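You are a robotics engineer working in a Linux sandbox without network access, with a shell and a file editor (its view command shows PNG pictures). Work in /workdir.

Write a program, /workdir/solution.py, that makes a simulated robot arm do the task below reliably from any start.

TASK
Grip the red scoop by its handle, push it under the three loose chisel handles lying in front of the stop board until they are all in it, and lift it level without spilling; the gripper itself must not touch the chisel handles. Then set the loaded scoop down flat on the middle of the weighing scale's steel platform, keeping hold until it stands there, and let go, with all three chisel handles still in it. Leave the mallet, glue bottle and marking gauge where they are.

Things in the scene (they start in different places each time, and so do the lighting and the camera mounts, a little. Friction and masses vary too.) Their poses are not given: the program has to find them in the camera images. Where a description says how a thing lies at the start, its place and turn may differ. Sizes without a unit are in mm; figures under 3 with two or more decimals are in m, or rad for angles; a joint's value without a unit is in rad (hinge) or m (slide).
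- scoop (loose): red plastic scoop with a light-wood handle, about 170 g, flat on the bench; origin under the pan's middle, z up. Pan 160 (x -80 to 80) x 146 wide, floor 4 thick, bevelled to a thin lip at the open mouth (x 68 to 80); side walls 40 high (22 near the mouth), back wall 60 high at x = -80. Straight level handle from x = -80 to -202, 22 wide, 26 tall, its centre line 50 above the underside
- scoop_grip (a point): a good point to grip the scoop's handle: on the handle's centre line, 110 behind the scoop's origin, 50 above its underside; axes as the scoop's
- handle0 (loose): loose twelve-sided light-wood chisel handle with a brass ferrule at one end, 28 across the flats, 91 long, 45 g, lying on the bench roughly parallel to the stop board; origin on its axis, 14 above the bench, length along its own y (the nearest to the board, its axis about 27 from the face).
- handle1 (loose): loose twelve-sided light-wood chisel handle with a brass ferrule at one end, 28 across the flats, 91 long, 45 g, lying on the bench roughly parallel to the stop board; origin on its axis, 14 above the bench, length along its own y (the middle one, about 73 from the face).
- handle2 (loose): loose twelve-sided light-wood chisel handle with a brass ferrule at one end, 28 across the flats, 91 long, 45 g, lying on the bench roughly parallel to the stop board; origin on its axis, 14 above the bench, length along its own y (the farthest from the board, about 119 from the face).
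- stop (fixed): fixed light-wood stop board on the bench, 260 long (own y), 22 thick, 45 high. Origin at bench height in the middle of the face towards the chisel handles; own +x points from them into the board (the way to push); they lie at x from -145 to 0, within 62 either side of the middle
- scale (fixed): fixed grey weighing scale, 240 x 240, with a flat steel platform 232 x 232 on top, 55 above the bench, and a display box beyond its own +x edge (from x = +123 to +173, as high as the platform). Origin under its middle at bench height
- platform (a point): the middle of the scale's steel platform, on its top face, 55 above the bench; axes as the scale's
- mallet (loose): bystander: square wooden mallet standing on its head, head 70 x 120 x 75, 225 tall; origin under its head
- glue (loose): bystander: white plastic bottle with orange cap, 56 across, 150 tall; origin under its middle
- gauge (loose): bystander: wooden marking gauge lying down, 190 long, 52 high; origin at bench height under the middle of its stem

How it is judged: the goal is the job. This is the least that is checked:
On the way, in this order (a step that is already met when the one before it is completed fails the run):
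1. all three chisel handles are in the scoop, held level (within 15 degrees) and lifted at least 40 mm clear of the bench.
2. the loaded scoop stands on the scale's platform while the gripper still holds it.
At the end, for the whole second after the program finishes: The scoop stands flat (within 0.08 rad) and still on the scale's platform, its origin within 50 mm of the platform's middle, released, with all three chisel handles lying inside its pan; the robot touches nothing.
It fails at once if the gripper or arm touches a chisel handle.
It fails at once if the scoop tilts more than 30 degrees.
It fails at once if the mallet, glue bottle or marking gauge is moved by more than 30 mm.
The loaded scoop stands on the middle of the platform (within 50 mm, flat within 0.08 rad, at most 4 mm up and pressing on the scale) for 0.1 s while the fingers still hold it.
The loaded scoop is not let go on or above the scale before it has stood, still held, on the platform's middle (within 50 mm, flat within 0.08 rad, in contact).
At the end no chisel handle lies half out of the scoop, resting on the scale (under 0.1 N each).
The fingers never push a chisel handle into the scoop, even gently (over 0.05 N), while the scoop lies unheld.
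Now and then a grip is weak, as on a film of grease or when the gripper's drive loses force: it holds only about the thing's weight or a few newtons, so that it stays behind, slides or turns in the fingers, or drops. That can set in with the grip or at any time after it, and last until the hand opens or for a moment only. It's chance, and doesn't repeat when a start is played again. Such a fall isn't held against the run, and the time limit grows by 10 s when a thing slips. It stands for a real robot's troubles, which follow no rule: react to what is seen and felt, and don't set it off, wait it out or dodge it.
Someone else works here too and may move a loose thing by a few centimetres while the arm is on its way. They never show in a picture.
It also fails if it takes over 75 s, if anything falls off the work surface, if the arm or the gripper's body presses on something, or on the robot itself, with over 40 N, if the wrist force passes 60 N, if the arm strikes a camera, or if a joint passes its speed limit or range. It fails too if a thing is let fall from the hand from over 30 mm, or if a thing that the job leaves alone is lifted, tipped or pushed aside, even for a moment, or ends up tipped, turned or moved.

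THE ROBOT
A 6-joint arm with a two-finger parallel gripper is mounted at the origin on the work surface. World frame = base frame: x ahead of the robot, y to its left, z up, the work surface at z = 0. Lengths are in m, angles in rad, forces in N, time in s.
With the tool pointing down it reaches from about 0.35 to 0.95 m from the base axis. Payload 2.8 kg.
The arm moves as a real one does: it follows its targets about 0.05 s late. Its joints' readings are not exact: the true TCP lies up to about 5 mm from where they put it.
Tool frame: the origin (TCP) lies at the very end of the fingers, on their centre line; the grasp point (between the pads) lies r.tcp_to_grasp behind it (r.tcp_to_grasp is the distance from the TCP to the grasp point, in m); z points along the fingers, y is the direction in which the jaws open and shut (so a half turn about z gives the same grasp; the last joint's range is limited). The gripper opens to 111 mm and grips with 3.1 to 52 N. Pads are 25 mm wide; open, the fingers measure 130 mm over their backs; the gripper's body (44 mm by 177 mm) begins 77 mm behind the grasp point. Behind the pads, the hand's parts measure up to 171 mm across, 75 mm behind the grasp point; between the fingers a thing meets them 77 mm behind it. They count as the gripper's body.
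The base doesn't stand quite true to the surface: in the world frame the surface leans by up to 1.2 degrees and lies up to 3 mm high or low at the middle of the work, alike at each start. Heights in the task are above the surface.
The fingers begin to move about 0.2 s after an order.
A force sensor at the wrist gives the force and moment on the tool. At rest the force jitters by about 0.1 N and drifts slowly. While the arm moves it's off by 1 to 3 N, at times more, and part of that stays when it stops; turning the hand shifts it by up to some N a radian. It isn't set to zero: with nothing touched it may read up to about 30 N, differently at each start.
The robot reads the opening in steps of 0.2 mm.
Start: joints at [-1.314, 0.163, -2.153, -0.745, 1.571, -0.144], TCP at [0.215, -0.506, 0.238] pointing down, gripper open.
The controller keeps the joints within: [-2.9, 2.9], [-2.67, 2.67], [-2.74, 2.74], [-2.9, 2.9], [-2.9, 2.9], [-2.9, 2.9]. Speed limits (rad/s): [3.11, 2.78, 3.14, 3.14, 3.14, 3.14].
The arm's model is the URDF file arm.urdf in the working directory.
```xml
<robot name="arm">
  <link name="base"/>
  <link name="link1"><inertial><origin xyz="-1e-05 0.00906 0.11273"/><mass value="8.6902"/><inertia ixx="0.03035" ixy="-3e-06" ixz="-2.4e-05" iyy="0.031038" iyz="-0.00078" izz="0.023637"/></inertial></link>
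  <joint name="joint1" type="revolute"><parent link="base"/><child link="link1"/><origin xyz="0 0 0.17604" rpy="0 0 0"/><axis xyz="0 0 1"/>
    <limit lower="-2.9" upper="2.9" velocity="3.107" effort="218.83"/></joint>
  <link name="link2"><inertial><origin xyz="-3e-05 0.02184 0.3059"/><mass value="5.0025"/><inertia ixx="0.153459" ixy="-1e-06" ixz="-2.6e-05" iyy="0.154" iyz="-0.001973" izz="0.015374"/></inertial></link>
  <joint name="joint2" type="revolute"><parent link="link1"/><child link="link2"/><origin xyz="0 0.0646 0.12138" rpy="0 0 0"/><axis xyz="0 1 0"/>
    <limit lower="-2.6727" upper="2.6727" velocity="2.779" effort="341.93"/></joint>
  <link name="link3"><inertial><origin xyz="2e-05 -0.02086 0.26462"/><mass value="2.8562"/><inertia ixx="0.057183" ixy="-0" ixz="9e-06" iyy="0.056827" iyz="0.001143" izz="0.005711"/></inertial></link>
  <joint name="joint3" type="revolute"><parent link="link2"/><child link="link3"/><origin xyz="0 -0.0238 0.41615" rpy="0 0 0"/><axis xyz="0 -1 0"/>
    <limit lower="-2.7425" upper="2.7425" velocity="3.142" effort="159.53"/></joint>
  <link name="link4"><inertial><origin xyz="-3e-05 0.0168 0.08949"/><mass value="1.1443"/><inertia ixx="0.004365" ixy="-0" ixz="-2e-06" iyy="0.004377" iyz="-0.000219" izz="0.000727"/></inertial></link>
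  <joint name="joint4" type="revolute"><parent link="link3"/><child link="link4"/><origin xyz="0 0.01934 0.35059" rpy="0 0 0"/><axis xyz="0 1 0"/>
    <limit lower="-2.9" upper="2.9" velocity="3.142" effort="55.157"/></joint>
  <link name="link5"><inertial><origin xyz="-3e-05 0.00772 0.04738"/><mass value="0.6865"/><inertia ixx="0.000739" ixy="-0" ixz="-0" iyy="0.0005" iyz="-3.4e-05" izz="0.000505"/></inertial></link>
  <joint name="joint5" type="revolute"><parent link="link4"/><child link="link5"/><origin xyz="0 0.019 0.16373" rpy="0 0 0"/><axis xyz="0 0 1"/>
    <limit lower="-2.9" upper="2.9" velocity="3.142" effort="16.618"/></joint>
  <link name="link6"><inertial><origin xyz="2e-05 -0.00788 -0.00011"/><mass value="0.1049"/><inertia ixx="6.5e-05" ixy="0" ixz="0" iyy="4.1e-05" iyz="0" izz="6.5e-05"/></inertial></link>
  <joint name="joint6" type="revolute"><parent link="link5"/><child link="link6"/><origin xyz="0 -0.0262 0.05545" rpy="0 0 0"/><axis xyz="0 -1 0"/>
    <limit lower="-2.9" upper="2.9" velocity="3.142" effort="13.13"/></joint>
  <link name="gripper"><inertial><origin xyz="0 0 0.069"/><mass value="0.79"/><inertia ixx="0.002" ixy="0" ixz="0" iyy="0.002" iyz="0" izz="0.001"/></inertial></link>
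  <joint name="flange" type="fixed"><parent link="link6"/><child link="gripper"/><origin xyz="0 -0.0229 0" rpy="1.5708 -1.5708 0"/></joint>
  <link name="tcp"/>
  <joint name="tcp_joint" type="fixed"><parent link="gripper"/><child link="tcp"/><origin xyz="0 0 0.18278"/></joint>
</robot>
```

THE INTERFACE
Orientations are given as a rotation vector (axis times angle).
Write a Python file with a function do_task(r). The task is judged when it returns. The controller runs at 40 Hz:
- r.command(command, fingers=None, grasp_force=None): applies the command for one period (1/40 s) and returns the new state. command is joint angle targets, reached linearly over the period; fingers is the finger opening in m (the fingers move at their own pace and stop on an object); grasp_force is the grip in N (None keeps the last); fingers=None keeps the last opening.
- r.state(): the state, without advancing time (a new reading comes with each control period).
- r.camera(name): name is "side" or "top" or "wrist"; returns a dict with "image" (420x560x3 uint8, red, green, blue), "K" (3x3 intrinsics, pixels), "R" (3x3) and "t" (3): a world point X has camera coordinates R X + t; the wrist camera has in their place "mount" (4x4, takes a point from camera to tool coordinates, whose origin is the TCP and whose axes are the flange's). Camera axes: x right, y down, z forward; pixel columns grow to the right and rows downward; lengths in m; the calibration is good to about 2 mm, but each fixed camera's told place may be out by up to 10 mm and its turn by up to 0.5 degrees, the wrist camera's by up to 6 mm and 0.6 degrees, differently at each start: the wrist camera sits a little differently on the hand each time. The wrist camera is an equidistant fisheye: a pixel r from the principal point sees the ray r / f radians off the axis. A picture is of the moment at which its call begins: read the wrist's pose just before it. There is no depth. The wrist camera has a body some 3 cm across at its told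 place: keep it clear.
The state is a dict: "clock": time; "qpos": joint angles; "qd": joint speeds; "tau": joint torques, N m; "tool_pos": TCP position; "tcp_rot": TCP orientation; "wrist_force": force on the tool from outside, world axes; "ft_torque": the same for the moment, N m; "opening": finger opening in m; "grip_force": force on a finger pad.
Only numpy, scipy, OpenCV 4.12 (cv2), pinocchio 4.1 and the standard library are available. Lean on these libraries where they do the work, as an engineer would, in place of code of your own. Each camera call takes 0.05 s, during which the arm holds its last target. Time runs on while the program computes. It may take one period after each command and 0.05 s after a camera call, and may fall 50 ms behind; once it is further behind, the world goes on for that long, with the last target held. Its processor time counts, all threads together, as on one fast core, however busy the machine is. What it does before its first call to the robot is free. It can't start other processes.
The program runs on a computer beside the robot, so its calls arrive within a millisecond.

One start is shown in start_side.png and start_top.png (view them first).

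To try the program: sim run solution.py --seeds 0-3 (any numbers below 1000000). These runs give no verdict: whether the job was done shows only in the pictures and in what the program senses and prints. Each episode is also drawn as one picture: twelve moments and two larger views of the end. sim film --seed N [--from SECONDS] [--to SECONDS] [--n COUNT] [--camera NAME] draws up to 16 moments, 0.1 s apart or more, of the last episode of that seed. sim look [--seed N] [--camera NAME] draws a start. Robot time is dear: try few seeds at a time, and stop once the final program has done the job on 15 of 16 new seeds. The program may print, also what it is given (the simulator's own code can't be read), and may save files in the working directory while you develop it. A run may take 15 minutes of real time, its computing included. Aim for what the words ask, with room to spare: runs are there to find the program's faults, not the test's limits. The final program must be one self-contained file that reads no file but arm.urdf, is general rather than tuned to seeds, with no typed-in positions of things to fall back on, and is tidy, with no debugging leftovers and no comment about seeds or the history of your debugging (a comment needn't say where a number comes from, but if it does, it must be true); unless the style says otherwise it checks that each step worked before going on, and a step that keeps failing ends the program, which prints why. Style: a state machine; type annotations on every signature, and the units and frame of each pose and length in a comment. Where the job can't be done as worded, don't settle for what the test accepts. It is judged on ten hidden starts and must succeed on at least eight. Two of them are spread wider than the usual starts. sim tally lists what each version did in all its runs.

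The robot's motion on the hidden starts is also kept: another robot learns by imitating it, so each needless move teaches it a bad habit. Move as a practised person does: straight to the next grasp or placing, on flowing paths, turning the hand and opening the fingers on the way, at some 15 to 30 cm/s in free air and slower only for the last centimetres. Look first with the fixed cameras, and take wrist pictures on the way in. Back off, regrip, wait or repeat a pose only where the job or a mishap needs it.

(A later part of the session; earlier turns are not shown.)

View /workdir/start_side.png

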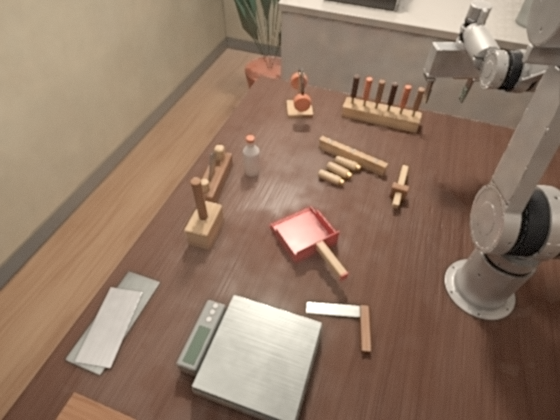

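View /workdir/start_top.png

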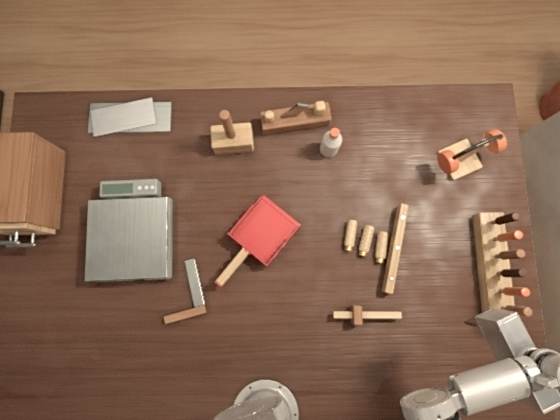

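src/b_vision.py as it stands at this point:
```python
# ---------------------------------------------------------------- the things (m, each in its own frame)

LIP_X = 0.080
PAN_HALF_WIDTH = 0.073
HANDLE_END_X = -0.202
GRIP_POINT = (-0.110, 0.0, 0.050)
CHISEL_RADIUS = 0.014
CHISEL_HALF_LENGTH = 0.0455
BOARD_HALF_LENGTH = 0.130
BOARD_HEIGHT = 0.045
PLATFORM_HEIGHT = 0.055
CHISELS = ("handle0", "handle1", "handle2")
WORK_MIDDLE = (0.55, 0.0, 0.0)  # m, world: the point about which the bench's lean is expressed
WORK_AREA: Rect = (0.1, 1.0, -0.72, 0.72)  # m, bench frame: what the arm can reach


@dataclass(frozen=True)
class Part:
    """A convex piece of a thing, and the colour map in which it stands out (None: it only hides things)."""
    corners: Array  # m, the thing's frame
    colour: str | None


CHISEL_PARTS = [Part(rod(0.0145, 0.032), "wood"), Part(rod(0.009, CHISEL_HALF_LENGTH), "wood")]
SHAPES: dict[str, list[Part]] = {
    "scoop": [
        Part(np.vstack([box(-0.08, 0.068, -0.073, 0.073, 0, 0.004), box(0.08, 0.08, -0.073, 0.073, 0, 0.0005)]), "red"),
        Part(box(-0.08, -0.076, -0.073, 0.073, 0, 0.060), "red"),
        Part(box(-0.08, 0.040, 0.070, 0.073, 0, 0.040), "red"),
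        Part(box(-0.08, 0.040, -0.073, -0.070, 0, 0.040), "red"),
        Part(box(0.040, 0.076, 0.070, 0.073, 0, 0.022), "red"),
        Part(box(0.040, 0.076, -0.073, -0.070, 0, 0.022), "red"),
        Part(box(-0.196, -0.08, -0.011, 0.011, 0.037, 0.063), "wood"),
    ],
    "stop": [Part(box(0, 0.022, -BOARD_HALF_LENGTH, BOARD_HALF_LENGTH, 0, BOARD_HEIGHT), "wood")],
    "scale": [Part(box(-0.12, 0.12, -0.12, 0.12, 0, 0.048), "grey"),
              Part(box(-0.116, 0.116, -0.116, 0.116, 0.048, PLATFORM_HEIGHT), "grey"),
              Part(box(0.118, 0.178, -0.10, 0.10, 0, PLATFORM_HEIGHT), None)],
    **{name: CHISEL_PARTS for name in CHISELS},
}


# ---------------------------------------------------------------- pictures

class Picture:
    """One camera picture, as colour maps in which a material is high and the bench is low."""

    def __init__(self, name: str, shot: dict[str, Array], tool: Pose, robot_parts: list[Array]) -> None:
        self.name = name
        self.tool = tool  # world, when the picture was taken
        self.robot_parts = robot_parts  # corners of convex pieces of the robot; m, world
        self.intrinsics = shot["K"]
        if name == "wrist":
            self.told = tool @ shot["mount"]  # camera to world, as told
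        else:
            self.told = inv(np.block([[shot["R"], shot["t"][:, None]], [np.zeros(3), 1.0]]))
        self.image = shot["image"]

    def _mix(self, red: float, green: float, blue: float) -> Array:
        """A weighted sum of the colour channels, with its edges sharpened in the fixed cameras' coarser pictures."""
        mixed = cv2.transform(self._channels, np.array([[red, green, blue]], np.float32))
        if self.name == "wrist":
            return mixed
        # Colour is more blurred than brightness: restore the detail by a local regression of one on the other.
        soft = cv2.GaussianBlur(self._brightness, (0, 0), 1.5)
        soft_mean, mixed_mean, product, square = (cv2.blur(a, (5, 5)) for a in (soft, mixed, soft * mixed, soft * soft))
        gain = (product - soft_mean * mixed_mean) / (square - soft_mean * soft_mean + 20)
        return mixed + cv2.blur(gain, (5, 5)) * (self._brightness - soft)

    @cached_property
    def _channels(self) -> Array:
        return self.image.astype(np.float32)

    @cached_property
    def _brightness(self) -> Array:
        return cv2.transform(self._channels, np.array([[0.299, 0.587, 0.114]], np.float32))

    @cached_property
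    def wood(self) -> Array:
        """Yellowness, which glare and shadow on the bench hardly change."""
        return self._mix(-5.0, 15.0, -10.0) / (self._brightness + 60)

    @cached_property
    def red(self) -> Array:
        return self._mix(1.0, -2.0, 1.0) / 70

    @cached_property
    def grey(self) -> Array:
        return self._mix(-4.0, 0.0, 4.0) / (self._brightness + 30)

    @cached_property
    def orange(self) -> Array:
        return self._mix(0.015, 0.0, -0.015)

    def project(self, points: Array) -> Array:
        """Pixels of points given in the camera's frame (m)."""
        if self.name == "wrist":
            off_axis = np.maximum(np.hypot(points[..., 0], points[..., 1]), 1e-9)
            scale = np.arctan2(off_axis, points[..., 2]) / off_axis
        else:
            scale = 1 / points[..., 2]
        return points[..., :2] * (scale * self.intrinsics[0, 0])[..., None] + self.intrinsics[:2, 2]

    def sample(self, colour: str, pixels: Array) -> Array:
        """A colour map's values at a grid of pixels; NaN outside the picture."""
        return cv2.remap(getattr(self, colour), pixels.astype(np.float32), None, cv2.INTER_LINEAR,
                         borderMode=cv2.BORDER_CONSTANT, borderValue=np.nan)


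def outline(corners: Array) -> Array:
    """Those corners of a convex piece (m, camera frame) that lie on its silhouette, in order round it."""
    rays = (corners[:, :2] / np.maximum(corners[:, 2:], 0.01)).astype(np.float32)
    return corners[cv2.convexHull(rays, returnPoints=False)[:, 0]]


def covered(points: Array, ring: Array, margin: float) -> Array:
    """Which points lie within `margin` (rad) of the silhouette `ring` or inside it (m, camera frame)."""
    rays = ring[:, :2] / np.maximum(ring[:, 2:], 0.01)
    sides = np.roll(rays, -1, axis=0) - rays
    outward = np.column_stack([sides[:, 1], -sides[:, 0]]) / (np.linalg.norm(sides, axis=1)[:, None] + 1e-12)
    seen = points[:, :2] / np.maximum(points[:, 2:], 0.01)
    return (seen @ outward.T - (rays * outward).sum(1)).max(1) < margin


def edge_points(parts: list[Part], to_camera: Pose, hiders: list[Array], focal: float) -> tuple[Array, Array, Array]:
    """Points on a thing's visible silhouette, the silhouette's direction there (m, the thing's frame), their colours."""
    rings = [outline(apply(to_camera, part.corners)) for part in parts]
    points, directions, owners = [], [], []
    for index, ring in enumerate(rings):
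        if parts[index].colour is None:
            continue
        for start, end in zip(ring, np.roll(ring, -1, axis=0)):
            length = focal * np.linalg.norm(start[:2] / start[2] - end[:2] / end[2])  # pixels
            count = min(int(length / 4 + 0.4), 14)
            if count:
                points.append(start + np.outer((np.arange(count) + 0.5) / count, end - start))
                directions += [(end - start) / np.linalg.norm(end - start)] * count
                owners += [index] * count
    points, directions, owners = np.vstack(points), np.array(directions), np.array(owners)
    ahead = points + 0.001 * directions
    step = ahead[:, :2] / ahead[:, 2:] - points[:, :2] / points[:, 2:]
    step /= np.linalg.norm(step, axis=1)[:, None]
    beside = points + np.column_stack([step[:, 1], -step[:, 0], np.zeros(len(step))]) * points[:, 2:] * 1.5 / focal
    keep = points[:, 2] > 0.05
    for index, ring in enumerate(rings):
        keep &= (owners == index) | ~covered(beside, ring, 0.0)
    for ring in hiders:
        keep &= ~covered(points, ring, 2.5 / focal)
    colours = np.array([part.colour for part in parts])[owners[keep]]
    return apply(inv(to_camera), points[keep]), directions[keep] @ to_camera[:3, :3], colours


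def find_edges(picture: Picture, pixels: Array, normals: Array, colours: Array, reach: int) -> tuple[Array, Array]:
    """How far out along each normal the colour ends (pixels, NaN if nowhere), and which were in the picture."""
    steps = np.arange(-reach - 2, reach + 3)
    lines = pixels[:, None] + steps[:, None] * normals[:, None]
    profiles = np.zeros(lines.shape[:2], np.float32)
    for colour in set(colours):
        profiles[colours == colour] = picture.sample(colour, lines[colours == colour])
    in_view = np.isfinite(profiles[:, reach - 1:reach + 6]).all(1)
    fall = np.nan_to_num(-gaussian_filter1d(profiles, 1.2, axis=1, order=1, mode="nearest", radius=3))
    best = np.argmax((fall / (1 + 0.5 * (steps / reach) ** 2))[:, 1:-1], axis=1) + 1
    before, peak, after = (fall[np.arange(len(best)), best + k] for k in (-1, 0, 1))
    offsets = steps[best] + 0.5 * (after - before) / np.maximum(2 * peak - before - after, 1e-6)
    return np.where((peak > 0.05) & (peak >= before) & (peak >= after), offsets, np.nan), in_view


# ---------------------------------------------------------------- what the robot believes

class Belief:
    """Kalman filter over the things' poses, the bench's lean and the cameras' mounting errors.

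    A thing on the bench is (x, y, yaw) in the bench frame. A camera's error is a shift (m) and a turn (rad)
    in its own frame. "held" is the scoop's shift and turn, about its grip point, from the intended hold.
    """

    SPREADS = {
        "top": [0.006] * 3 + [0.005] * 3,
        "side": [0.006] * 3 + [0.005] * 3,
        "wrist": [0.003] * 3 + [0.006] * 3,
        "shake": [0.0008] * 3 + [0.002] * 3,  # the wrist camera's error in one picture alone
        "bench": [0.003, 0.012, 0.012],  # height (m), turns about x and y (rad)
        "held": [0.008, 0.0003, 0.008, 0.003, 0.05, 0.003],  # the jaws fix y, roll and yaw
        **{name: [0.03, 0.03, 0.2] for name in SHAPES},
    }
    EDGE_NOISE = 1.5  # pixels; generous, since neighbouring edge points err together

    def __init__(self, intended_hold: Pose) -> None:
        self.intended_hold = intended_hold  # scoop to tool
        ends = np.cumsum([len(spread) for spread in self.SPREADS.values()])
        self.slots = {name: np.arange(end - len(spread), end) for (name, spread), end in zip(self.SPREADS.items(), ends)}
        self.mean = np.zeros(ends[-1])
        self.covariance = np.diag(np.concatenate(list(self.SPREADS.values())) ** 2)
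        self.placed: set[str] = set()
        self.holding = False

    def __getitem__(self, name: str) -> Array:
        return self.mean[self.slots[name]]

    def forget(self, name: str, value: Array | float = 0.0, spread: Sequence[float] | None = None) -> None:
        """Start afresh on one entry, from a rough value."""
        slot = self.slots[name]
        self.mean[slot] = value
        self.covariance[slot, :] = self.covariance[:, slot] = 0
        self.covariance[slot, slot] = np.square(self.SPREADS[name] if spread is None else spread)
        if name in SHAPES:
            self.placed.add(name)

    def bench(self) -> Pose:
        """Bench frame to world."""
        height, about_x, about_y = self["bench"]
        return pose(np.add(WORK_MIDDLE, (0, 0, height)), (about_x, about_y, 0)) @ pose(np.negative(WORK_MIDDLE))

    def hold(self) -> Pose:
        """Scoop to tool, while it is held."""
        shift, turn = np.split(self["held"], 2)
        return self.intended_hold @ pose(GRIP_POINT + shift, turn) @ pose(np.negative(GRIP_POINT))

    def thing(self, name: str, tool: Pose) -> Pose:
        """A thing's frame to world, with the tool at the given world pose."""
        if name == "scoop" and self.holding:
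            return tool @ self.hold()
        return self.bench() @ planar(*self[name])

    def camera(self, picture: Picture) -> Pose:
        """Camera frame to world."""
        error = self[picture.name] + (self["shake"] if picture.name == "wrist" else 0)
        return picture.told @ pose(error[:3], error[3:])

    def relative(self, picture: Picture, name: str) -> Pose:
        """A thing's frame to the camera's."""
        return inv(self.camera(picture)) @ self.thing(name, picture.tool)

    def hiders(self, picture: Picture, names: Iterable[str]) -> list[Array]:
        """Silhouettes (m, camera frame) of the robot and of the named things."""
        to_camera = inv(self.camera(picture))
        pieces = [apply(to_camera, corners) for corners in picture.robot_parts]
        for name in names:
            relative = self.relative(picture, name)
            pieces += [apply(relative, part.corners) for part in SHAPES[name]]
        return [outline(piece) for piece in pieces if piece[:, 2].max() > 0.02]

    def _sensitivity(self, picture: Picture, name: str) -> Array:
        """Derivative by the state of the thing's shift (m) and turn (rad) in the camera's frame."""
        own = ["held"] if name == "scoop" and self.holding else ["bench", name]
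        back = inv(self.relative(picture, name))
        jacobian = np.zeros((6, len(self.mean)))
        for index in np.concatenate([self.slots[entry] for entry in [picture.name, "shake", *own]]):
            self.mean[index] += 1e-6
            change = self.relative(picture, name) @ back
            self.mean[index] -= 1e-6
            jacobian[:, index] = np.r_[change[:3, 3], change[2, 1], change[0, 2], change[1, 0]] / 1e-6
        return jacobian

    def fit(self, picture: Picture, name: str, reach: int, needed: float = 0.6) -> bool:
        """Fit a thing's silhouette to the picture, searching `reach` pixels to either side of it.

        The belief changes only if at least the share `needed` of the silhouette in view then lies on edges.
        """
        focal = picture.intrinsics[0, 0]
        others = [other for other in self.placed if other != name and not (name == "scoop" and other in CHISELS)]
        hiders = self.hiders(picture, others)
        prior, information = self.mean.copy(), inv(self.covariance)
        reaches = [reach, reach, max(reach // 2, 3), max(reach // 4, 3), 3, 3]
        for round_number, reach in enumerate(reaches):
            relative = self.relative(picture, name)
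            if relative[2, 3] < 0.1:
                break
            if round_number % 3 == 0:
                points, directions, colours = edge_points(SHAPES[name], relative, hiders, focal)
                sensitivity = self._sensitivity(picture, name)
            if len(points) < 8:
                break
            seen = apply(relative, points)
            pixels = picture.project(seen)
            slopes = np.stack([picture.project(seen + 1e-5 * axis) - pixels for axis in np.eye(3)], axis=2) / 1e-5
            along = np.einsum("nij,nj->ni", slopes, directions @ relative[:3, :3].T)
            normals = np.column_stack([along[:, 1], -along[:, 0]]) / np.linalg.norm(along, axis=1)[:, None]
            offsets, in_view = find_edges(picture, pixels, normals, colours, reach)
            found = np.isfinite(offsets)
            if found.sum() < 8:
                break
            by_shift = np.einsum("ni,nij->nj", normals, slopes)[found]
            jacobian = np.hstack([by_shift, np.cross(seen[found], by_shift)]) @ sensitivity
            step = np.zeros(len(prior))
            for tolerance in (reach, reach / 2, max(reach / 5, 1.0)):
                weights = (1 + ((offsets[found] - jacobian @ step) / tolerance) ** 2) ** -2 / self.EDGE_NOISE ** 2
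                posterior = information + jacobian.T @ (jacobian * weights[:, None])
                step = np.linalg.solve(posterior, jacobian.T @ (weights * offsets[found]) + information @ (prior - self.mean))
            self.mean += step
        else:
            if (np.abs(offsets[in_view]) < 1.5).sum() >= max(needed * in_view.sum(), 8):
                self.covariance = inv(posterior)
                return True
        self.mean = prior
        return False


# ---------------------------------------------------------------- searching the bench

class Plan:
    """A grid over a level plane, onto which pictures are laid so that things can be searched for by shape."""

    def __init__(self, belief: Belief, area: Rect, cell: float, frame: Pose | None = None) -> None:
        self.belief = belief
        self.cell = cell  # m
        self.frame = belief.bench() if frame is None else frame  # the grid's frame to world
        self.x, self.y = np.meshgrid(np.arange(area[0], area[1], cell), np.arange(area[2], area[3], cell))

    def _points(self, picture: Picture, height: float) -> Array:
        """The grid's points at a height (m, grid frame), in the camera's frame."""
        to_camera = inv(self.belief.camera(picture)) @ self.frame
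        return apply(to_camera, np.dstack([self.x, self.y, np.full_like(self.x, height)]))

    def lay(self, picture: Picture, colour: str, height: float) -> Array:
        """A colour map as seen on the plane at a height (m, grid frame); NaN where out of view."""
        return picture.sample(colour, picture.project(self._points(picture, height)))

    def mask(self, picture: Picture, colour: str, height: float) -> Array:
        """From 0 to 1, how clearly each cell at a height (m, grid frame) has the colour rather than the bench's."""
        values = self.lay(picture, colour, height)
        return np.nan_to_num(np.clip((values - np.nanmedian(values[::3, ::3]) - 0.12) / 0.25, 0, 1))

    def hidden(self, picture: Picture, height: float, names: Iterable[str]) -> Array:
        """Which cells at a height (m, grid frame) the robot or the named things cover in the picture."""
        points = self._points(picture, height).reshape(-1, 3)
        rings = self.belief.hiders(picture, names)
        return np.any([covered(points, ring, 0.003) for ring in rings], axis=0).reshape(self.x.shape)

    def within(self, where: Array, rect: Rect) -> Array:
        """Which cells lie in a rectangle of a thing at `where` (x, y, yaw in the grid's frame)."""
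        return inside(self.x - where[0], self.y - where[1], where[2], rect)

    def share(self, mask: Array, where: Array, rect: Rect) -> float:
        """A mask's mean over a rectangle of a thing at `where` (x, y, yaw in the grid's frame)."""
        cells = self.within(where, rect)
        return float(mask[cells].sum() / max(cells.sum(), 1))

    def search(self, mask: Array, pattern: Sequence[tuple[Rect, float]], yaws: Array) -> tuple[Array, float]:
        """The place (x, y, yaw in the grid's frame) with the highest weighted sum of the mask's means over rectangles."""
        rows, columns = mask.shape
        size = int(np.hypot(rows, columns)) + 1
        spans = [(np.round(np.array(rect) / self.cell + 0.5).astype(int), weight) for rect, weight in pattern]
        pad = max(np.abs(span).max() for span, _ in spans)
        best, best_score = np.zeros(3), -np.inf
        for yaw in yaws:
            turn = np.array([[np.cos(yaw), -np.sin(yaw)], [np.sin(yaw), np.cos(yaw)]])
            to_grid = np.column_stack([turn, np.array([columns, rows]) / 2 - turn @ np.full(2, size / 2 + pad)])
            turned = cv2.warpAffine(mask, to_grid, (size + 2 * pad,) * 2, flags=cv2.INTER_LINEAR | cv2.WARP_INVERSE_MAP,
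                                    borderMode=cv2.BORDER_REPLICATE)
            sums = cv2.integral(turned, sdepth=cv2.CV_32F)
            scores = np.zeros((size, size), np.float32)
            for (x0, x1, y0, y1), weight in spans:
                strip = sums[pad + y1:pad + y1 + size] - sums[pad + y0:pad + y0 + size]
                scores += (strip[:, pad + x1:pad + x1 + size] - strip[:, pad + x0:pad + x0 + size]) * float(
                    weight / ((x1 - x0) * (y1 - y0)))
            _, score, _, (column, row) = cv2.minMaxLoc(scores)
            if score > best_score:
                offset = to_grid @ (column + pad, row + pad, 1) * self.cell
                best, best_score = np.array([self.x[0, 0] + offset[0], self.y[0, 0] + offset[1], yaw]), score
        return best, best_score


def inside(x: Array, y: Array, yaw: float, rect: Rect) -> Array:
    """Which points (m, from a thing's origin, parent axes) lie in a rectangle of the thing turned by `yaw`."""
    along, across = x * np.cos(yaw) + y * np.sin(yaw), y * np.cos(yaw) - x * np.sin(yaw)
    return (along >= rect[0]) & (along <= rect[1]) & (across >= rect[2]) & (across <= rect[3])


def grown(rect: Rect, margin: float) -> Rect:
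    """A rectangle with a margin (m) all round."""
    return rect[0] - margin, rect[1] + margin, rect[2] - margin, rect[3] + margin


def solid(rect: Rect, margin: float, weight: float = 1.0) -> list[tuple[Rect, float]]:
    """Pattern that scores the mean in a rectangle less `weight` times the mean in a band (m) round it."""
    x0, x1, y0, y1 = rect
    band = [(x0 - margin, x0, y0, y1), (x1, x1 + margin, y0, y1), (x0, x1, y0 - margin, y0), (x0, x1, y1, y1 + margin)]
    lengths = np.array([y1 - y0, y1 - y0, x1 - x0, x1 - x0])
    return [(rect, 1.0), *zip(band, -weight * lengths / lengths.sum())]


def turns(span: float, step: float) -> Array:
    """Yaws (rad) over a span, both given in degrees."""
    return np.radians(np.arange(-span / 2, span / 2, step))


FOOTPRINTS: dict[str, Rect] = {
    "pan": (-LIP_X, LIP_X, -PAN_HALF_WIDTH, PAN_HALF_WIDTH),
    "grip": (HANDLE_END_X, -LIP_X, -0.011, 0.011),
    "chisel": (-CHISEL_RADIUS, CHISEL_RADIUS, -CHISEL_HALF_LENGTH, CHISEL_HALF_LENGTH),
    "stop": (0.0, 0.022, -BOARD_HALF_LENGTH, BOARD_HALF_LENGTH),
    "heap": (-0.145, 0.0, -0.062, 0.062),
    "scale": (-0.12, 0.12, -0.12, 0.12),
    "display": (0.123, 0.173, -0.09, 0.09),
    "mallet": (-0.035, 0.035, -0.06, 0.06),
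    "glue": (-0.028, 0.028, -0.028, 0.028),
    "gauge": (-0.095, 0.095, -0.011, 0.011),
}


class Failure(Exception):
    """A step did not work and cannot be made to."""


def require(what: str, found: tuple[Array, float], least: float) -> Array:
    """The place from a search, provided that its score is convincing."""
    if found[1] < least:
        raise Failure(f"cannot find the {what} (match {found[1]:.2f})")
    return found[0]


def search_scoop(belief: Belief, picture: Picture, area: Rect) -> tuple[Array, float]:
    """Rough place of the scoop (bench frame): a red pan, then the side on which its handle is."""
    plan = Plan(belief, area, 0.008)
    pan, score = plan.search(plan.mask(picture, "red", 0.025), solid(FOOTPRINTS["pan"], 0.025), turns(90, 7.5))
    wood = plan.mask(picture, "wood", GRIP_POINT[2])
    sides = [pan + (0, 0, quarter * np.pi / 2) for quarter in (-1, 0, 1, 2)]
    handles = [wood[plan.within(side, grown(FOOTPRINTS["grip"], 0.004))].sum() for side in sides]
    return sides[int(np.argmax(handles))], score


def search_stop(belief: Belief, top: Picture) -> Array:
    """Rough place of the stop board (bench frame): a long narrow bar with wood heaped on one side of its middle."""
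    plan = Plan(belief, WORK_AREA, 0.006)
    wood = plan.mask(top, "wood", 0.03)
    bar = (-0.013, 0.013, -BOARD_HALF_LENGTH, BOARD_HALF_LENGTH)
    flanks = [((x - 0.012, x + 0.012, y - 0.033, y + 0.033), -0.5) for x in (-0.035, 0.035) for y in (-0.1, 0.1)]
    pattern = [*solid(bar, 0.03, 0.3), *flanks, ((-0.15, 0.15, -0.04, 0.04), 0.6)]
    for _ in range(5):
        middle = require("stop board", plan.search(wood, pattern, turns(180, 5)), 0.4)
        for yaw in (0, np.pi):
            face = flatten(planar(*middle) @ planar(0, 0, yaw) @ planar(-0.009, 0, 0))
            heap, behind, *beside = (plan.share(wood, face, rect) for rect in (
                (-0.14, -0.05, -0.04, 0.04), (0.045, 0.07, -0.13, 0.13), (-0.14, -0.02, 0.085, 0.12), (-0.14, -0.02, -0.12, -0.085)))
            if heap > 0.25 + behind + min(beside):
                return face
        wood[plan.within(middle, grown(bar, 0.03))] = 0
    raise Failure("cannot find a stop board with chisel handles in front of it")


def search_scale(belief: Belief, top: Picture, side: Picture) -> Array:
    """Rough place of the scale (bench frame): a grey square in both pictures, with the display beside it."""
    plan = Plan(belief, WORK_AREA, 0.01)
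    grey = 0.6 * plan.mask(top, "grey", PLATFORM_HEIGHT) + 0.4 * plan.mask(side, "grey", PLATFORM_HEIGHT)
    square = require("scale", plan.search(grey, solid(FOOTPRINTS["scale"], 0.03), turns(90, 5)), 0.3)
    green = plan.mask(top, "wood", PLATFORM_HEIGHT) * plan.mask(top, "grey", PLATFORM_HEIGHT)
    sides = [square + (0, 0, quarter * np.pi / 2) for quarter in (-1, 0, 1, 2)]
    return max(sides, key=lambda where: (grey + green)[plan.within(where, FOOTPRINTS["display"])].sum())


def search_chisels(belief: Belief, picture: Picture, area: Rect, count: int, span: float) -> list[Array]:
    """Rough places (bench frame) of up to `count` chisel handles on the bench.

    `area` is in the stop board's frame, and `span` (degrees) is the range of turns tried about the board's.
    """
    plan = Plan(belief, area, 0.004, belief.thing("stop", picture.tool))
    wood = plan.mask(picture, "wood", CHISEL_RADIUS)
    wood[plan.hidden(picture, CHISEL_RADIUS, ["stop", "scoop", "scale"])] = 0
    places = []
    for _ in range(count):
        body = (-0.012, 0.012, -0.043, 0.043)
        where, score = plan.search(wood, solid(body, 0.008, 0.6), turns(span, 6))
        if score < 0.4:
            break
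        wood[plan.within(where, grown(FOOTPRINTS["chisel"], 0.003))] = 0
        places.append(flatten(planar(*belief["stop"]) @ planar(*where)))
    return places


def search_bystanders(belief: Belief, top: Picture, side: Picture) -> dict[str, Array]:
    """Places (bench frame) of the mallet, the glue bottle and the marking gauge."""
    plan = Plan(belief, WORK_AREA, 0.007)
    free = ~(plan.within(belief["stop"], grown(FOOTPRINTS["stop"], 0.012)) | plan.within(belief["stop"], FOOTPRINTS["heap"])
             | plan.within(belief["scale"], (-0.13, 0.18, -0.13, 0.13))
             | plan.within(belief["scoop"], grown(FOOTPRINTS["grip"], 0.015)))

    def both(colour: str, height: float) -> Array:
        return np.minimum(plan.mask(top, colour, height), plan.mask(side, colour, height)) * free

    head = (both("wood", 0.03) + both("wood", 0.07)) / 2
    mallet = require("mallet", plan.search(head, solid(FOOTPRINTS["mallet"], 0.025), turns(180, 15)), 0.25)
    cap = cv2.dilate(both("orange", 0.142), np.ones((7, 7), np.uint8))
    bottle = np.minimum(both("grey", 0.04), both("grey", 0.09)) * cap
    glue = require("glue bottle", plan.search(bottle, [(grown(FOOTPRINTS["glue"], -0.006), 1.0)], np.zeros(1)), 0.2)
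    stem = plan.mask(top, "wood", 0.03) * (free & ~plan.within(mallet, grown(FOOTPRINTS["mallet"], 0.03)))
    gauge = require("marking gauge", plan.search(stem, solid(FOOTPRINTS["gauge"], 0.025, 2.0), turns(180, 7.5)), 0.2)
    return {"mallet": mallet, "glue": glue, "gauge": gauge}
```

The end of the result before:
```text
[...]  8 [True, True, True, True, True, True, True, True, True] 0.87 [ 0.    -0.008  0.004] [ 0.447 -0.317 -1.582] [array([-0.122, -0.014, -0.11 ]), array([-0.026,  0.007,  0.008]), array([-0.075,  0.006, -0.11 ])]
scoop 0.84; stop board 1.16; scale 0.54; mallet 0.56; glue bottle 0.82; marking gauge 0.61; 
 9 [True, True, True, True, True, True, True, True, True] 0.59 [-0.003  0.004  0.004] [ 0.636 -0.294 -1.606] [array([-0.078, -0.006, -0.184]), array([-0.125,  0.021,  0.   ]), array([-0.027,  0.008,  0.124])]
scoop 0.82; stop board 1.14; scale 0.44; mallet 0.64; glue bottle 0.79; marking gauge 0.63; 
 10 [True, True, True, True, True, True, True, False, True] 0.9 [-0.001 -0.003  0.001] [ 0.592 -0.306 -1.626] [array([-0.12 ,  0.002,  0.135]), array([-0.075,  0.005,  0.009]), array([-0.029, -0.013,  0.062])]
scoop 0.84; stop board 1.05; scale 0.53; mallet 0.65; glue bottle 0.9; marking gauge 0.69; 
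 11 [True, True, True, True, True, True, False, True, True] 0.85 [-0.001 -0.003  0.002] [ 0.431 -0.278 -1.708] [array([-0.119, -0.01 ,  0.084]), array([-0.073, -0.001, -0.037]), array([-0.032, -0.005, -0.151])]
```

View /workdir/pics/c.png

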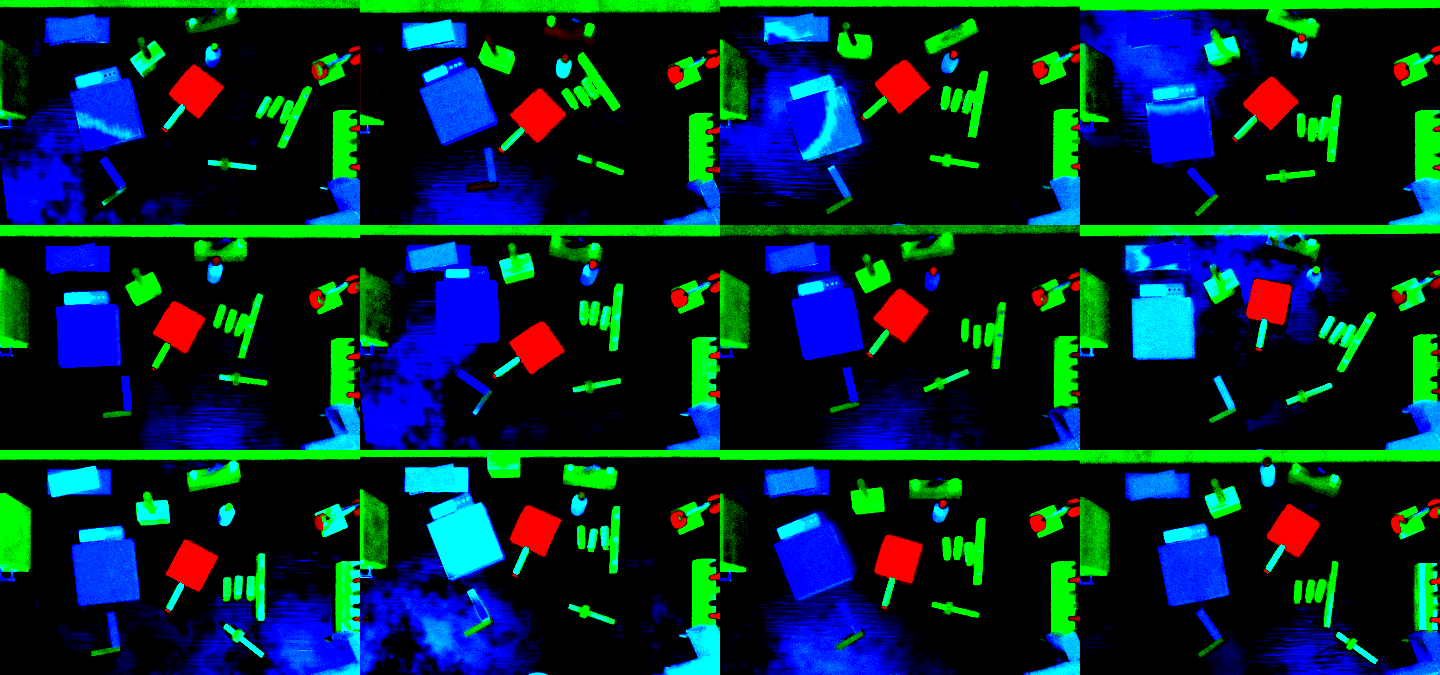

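```bash
cd /workdir; python - <<'E'
p='/workdir/src/b_vision.py'
s=open(p).read()
s=s.replace('''        return np.nan_to_num(np.clip((values - np.nanmedian(values[::3, ::3]) - 0.12) / 0.25, 0, 1))''','''        faint, clear = self.CONTRASTS[colour]
        return np.nan_to_num(np.clip((values - np.nanmedian(values[::3, ::3]) - faint) / (clear - faint), 0, 1))''')
s=s.replace('''by shape."""

''','''by shape."""

    CONTRASTS = {"wood": (0.14, 0.45), "red": (0.2, 0.5), "grey": (0.45, 0.95), "orange": (0.2, 0.6)}

''')
s=s.replace("Part(rod(0.009, CHISEL_HALF_LENGTH), \"wood\")]","\n                Part(box(-0.007, 0.007, -CHISEL_HALF_LENGTH, CHISEL_HALF_LENGTH, 0.005, 0.023), \"wood\")]").replace('"wood"), \n','"wood"),\n')
s=s.replace('''            count = min(int(length / 4 + 0.4), 14)
            if count:''','''            count = min(int(max(length / 4, np.sqrt(2 * length))), 14)
            if count and np.linalg.norm(end - start) > 0.01:''')
open(p,'w').write(s)
E
OMP_NUM_THREADS=1 python dev/t1.py
cat > src/c_robot.py <<'E'
# ---------------------------------------------------------------- the arm

PERIOD = 0.025  # s
HAND_LEAN = np.radians(27)  # the hand leans back from the pan, so that the wrist camera sees past the lip
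X, Y, Z, YAW, PITCH, ROLL = range(6)  # entries of a "stance": see Arm


def change(**entries: float) -> Array:
    """A change of stance, from its named entries (m, rad)."""
    return np.array([entries.get(name, 0.0) for name in ("x", "y", "z", "yaw", "pitch", "roll")])


@dataclass(frozen=True)
class Stroke:
    """One smooth change of stance. Strokes overlap and add up, which makes the paths flow."""
    delta: Array  # m, rad
    start: float  # s
    duration: float  # s
    ramp: float = 0.5  # share of the duration spent speeding up, and again slowing down

    def at(self, time: float | Array) -> Array:
        """The part of the change made by a time (s), or by each of several."""
        share = np.clip((np.asarray(time) - self.start) / self.duration, 0, 1)
        near = np.minimum(share, 1 - share)
        ramped = np.minimum(near, self.ramp)
        made = (ramped / 2 - self.ramp / (2 * np.pi) * np.sin(np.pi * ramped / self.ramp) + near - ramped) / (1 - self.ramp)
        return np.multiply.outer(np.where(share < 0.5, made, 1 - made), self.delta)

    @property
    def end(self) -> float:
        return self.start + self.duration


class Arm:
    """Streams overlapping strokes to the robot, and reads its senses.

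    The hand is steered by its stance: x, y, z of the grasp point (m, world), then the yaw, pitch (mouth down
    is positive) and roll (rad, world) that the scoop has when it is held as intended.
    """

    def __init__(self, robot: Any) -> None:
        self.robot = robot
        urdf = os.path.join(os.path.dirname(os.path.abspath(__file__)), "arm.urdf")
        self.model = pin.buildModelFromUrdf(urdf if os.path.exists(urdf) else "arm.urdf")
        self.data = self.model.createData()
        self.tcp = self.model.getFrameId("tcp")
        self.tool_to_stance = pose(rotvec=(0, -HAND_LEAN, 0)) @ pose(rotvec=(np.pi, 0, 0)) @ pose((0, 0, robot.tcp_to_grasp))
        self.intended_hold = inv(self.tool_to_stance) @ pose(np.negative(GRIP_POINT))  # scoop to tool
        self.state = robot.state()
        self.joints = np.array(self.state["qpos"])  # rad, as last commanded
        self.base = self.stance_of(self.tool, 0.0)  # the stance to which the strokes add
        self.strokes: list[Stroke] = []
        self.time = 0.0  # s along the strokes; it stands still while a picture is taken
        self.opening: float | None = None  # m, as ordered
        self.force: float | None = None  # N, as ordered

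    @property
    def tool(self) -> Pose:
        """Tool to world, as measured."""
        return pose(self.state["tool_pos"], self.state["tcp_rot"])

    @property
    def stance(self) -> Array:
        """The stance being commanded."""
        return self.base + sum(stroke.at(self.time) for stroke in self.strokes)

    @property
    def goal(self) -> Array:
        """The stance at which the strokes will end."""
        return self.base + sum(stroke.delta for stroke in self.strokes)

    @property
    def time_left(self) -> float:
        """Seconds until the last stroke ends."""
        return max((stroke.end - self.time for stroke in self.strokes), default=0.0)

    def stance_of(self, tool: Pose, near_yaw: float) -> Array:
        """The stance of a tool pose (world), with its yaw within half a turn of `near_yaw` (rad)."""
        frame = tool @ inv(self.tool_to_stance)
        roll, pitch, yaw = pin.rpy.matrixToRpy(frame[:3, :3])
        return np.r_[frame[:3, 3], near_yaw + wrap(yaw - near_yaw), pitch, roll]

    def tool_of(self, stance: Array) -> Pose:
        """The tool pose (world) of a stance."""
        frame = pose(stance[:3])
        frame[:3, :3] = pin.rpy.rpyToMatrix(stance[ROLL], stance[PITCH], stance[YAW])
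        return frame @ self.tool_to_stance

    def add(self, delta: Array, duration: float, delay: float = 0.0, ramp: float = 0.5) -> None:
        """Start a stroke after a delay (s), on top of those under way."""
        self.strokes.append(Stroke(delta, self.time + delay, duration, ramp))

    def halt(self) -> None:
        """Drop all strokes and stay at the stance being commanded."""
        self.base, self.strokes = self.stance, []

    def tick(self) -> None:
        """Command one control period."""
        self.time += PERIOD
        self.base = self.base + sum(stroke.delta for stroke in self.strokes if stroke.end <= self.time + 1e-9)
        self.strokes = [stroke for stroke in self.strokes if stroke.end > self.time + 1e-9]
        target = self.tool_of(self.stance)
        joints = self.joints.copy()
        for _ in range(3):
            jacobian = pin.computeFrameJacobian(self.model, self.data, joints, self.tcp, pin.LOCAL_WORLD_ALIGNED)
            now = pin.updateFramePlacement(self.model, self.data, self.tcp)
            error = np.r_[target[:3, 3] - now.translation, pin.log3(target[:3, :3] @ now.rotation.T)]
            joints += jacobian.T @ np.linalg.solve(jacobian @ jacobian.T + 1e-5 * np.eye(6), error)
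        if (np.abs(joints) > self.model.upperPositionLimit - 0.02).any() or np.abs(error).max() > 0.01:
            raise Failure("the hand's path leaves the arm's reach")
        step = joints - self.joints
        self.joints = self.joints + step / max(1.0, np.max(np.abs(step) / (0.7 * PERIOD * self.model.velocityLimit)))
        self.state = self.robot.command(self.joints, self.opening, self.force)

    def wrench(self) -> Array:
        """Force (N) on the hand and its moment (N m) about the grasp point, in the stance's axes; not zeroed."""
        to_stance = (self.tool_to_stance @ inv(self.tool))[:3, :3]
        force, moment = to_stance @ self.state["wrist_force"], to_stance @ self.state["ft_torque"]
        return np.r_[force, moment]

    def look(self, camera: str) -> Picture:
        """Take a picture, noting where the hand is and what the robot may hide."""
        self.state = self.robot.state()
        tool, gap = self.tool, self.state["opening"] / 2
        hand = [box(-0.024, 0.024, -0.09, 0.09, -0.15, -0.085)]
        hand += [np.vstack([box(-0.014, 0.014, side * gap, side * (gap + 0.012), 0.001, 0.001),
                            box(-0.02, 0.02, side * gap, side * (gap + 0.035), -0.088, -0.088)]) for side in (-1, 1)]
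        parts = [apply(tool, corners) for corners in hand]
        if camera != "wrist":
            parts.append(apply(tool, box(-0.04, 0.1, -0.04, 0.04, -0.24, -0.14)))
            pin.forwardKinematics(self.model, self.data, np.array(self.state["qpos"]))
            hubs = [self.data.oMi[index].translation + box(*[-size, size] * 3)
                    for index, size in enumerate((0.09, 0.09, 0.09, 0.07, 0.06, 0.045, 0.045))]
            parts += [np.vstack(pair) for pair in zip(hubs, hubs[1:])]
        return Picture(camera, self.robot.camera(camera), tool, parts)

E
cat > dev/x_exp.py <<'E'
import pickle,time
def do_task(r):
    A=Arm(r); b=Belief(A.intended_hold); log=[]; pics=[]
    def look(n):
        st=r.state(); p=A.look(n); pics.append((tag[0],p,st)); return p
    tag=['survey']
    def run(t=None):
        end=A.time+(A.time_left if t is None else t)
        while A.time<end-1e-6:
            A.tick(); log.append((tag[0],A.state,A.stance,A.wrench()))
    def goal(scoop): return A.stance_of(b.bench()@scoop@inv(b.hold()),A.goal[YAW])
    try:
        top,side=look('top'),look('side')
        b.forget('scoop',search_scoop(b,top,WORK_AREA)[0]); b.forget('stop',search_stop(b,top)); b.forget('scale',search_scale(b,top,side))
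        ok=[b.fit(top,n,5) for n in('scoop','scale','stop')]
        for n,c in zip(CHISELS,search_chisels(b,top,(-0.21,0.02,-0.14,0.14),3,48)): b.forget(n,c)
        ok+=[b.fit(top,n,3) for n in CHISELS]
        ok+=[b.fit(side,n,k) for n,k in(('scoop',12),('scale',8),('stop',5))]
        print(ok,r.state()['clock'])
        def see(names,k=12):
            p=look('wrist'); t=time.process_time(); ok=[b.fit(p,n,k) for n in names]
            pics[-1]+=(pickle.dumps(b),)
            print(tag,ok,round(time.process_time()-t,3),'w',b['wrist'].round(4),'b',b['bench'].round(4),'h',b['held'].round(4),'s',b['scoop'].round(4))
        tag[0]='reach'; A.opening=0.07
        d=goal(planar(*b['scoop']))-A.goal
        A.add(d*[1,1,0,1,1,1],2.6,0,0.3); A.add(change(z=d[2]+0.06),1.5,1.3)
        run(1.0); see(['stop']); run(0.6); see(['stop','scoop'],20); run(0.6); see(['scoop'],20); run(); run(.2); see(['scoop'])
        A.add(goal(planar(*b['scoop']))-A.goal,0.8); run(); run(.2); see(['scoop'],6)
        tag[0]='close'; A.opening=0; A.force=50; run(1.2)
        b.holding=True; see(['scoop'],15)
        tag[0]='lift'; A.add(change(z=0.06),0.8); run(); run(.4); see(['scoop'],6)
        ys=[flatten(inv(planar(*b['stop']))@planar(*b[n]))[1] for n in CHISELS]; ym=(max(ys)+min(ys))/2
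        at=lambda x,z,p: goal(planar(*b['stop'])@pose((x,ym,z),(0,p,0))@pose((-LIP_X,0,0)))
        tag[0]='over'; A.add(at(-0.16,0.06,0.03)-A.goal,2.0); run(); run(.2); see(['scoop','stop'],8); look('top')
        tag[0]='down'; A.add(at(-0.16,0.008,0.03)-A.goal,0.8); run(); run(.3); see(['scoop'],6)
        w0=A.wrench(); tag[0]='touch'
        for i in range(90):
            A.base=A.base+change(z=-0.0002); run(PERIOD)
            if np.linalg.norm((A.wrench()-w0)[3:])>0.25: break
        print('touch at',0.008-0.0002*i); run(.3); see(['scoop'],6)
        tag[0]='push'; A.add(at(0.004,0,0.03)-at(-0.16,0,0.03),3.0,0,0.15)
        while A.time_left>0:
            run(PERIOD)
            if np.linalg.norm((A.wrench()-w0)[:3])>15: A.halt()
        print('lip',apply(inv(b.thing('stop',A.tool))@b.thing('scoop',A.tool),(LIP_X,0,0)))
        run(.3); see(['scoop','stop'],6)
        tag[0]='tip'; A.add(at(-0.006,0.075,-0.12)-A.goal,1.5); run(); run(.3); see(['scoop'],8)
        yaw=A.goal[YAW]*0.6
        on=lambda z,p: goal(planar(*b['scale'][:2],yaw)@pose((0,0,PLATFORM_HEIGHT+z),(0,p,0)))
        tag[0]='carry'; A.add(on(0.025,-0.12)-A.goal,3.5,0,0.35); run(); run(.3); see(['scoop','scale'],8)
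        tag[0]='level'; A.add(on(0.008,0)-A.goal,1.); run(); run(.3); w0=A.wrench(); tag[0]='set'
        for i in range(90):
            A.base=A.base+change(z=-0.0002); run(PERIOD)
            if (A.wrench()-w0)[2]>6: break
        print('set at',0.008-0.0002*i); run(.3); see(['scoop'],6)
        tag[0]='open'; A.opening=0.06; run(.8); A.add(change(z=0.1),1); run(); look('wrist')
    finally:
        for p in pics:
            for k in ('_channels','_brightness','wood','red','grey','orange'): p[1].__dict__.pop(k,None)
        fn='/workdir/data/e_%d.pkl'%time.time_ns(); print(fn)
        pickle.dump((log,[(p[0],p[1].__dict__)+p[2:] for p in pics]),open(fn,'wb'))
E
sed -i 's/pickle.dumps(b)/pickle.dumps(b.__dict__)/' dev/x_exp.py
cat src/a_head.py src/b_vision.py src/c_robot.py dev/x_exp.py > exp.py; time sim run exp.py --seeds 3
```

```text
scoop 0.88; stop board 1.05; scale 0.67; mallet 0.63; glue bottle 0.63; marking gauge 0.71; 
 0 [True, True, True, True, True, True, True, True, True] 0.83 [-0.002 -0.002  0.   ] [ 0.528 -0.456 -1.99 ] [array([-0.119, -0.011, -0.089]), array([-0.027,  0.012,  0.093]), array([-0.074,  0.013, -0.075])]
scoop 0.89; stop board 1.16; scale 0.68; mallet 0.65; glue bottle 0.3; marking gauge 0.64; 
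 1 [True, True, True, True, True, True, True, True, True] 0.48 [-0.002 -0.01   0.001] [ 0.668 -0.239 -0.973] [array([-0.12 ,  0.008, -0.007]), array([-0.074, -0.012,  0.022]), array([-0.029, -0.001, -0.005])]
scoop 0.86; stop board 1.18; scale 0.67; mallet 0.59; glue bottle 0.38; marking gauge 0.66; 
 2 [True, True, True, True, True, True, True, True, True] 0.47 [-0.001  0.001 -0.006] [ 0.583 -0.306 -1.745] [array([-0.028,  0.006, -0.042]), array([-0.122,  0.006, -0.004]), array([-0.076,  0.005, -0.051])]
scoop 0.88; stop board 1.17; scale 0.7; mallet 0.7; glue bottle 0.24; marking gauge 0.64; 
 3 [True, True, True, True, True, True, True, True, True] 0.44 [-0.001 -0.011 -0.001] [ 0.484 -0.289 -1.667] [array([-0.122,  0.003,  0.124]), array([-0.074, -0.01 ,  0.033]), array([-0.031, -0.001, -0.057])]
scoop 0.89; stop board 1.07; scale 0.75; mallet 0.74; glue bottle 0.59; marking gauge 0.65; 
 4 [True, True, True, True, True, True, True, True, True] 0.49 [-0.003 -0.009  0.002] [ 0.598 -0.282 -1.858] [array([-0.12 ,  0.01 , -0.033]), array([-0.072,  0.003, -0.021]), array([-0.027, -0.001, -0.065])]
scoop 0.82; stop board 1.2; scale 0.72; mallet 0.7; glue bottle 0.67; marking gauge 0.6; 
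 5 [True, True, True, True, True, True, True, True, True] 0.67 [-0.002 -0.012  0.008] [ 0.631 -0.298 -1.654] [array([-0.119,  0.012,  0.085]), array([-0.029, -0.003, -0.104]), array([-0.076,  0.013, -0.041])]
scoop 0.89; stop board 0.94; scale 0.7; mallet 0.69; glue bottle 0.16; marking gauge 0.7; 
 6 [True, True, True, True, True, True, False, True, True] 0.68 [-0.    -0.009 -0.003] [ 0.555 -0.385 -1.67 ] [array([-0.073, -0.008,  0.073]), array([-0.123,  0.015,  0.071]), array([-0.026,  0.006, -0.029])]
scoop 0.88; stop board 1.16; scale 0.71; mallet 0.79; glue bottle 0.34; marking gauge 0.75; 
 7 [True, True, True, True, True, True, True, True, True] 0.76 [-0.002 -0.012 -0.002] [ 0.535 -0.38  -2.08 ] [array([-0.122, -0.   ,  0.011]), array([-0.072, -0.001,  0.022]), array([-0.029,  0.01 ,  0.071])]
scoop 0.9; stop board 1.17; scale 0.68; mallet 0.64; glue bottle 0.15; marking gauge 0.69; 
 8 [True, True, True, True, True, True, True, True, True] 0.75 [ 0.    -0.01   0.002] [ 0.447 -0.317 -1.582] [array([-0.122, -0.007, -0.015]), array([-0.077, -0.   , -0.068]), array([-0.027, -0.002,  0.01 ])]
scoop 0.87; stop board 1.15; scale 0.66; mallet 0.54; glue bottle 0.69; marking gauge 0.61; 
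 9 [True, True, True, True, True, True, True, True, True] 0.7 [-0.003  0.003  0.003] [ 0.636 -0.294 -1.606] [array([-0.124,  0.009,  0.051]), array([-0.077, -0.002, -0.098]), array([-0.028,  0.01 ,  0.128])]
scoop 0.88; stop board 1.14; scale 0.65; mallet 0.64; glue bottle 0.47; marking gauge 0.62; 
 10 [True, True, True, True, True, True, True, True, True] 0.7 [-0.002 -0.006 -0.003] [ 0.591 -0.309 -1.622] [array([-0.12 ,  0.008,  0.109]), array([-0.075,  0.013, -0.01 ]), array([-0.029, -0.009,  0.061])]
scoop 0.88; stop board 1.0; scale 0.67; mallet 0.62; glue bottle 0.43; marking gauge 0.72; 
 11 [True, True, True, True, True, True, False, True, True] 0.66 [-0.001 -0.003  0.002] [ 0.43  -0.277 -1.705] [array([-0.12 , -0.006,  0.081]), array([-0.072,  0.003, -0.008]), array([-0.029,  0.011, -0.079])]
seed 3: stopped at 4.06 s: the force at the wrist passed 60 N (4.06 s, 0.22 s of it while the program computed)
  peaks (forces smoothed over 0.04 s; joint_speed as a share of its limit): {'wrist_N': 65.3, 'joint_speed': 0.43}; upsets: ['scoop was moved 25 mm at 2.1 s']
  printed:
    [True, True, True, True, True, True, True, True, True] 0.3167
    ['reach'] [True] 0.072 w [ 0.0003 -0.0018  0.0023  0.0013  0.0022  0.0017] b [ 0.0012 -0.0153 -0.0008] h [0. 0. 0. 0. 0. 0.] s [ 0.5876 -0.0456 -0.7679]
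    ['reach'] [False, True] 0.12 w [ 0.0004 -0.0017  0.002  -0.0002  0.0017  0.0028] b [ 0.0012 -0.0165 -0.0011] h [0. 0. 0. 0. 0. 0.] s [ 0.5881 -0.0452 -0.7656]
    ['reach'] [False] 0.088 w [ 0.0004 -0.0017  0.002  -0.0002  0.0017  0.0028] b [ 0.0012 -0.0165 -0.0011] h [0. 0. 0. 0. 0. 0.] s [ 0.5881 -0.0452 -0.7656]
    ['reach'] [False] 0.08 w [ 0.0004 -0.0017  0.002  -0.0002  0.0017  0.0028] b [ 0.0012 -0.0165 -0.0011] h [0. 0. 0. 0. 0. 0.] s [ 0.5881 -0.0452 -0.7656]
    /workdir/data/e_1799218388141590354.pkl
seed 3 drawn, picture: /workdir/pics/film_13_3.png
1 run

real	0m18.031s
user	0m0.051s
sys	0m0.004s
```

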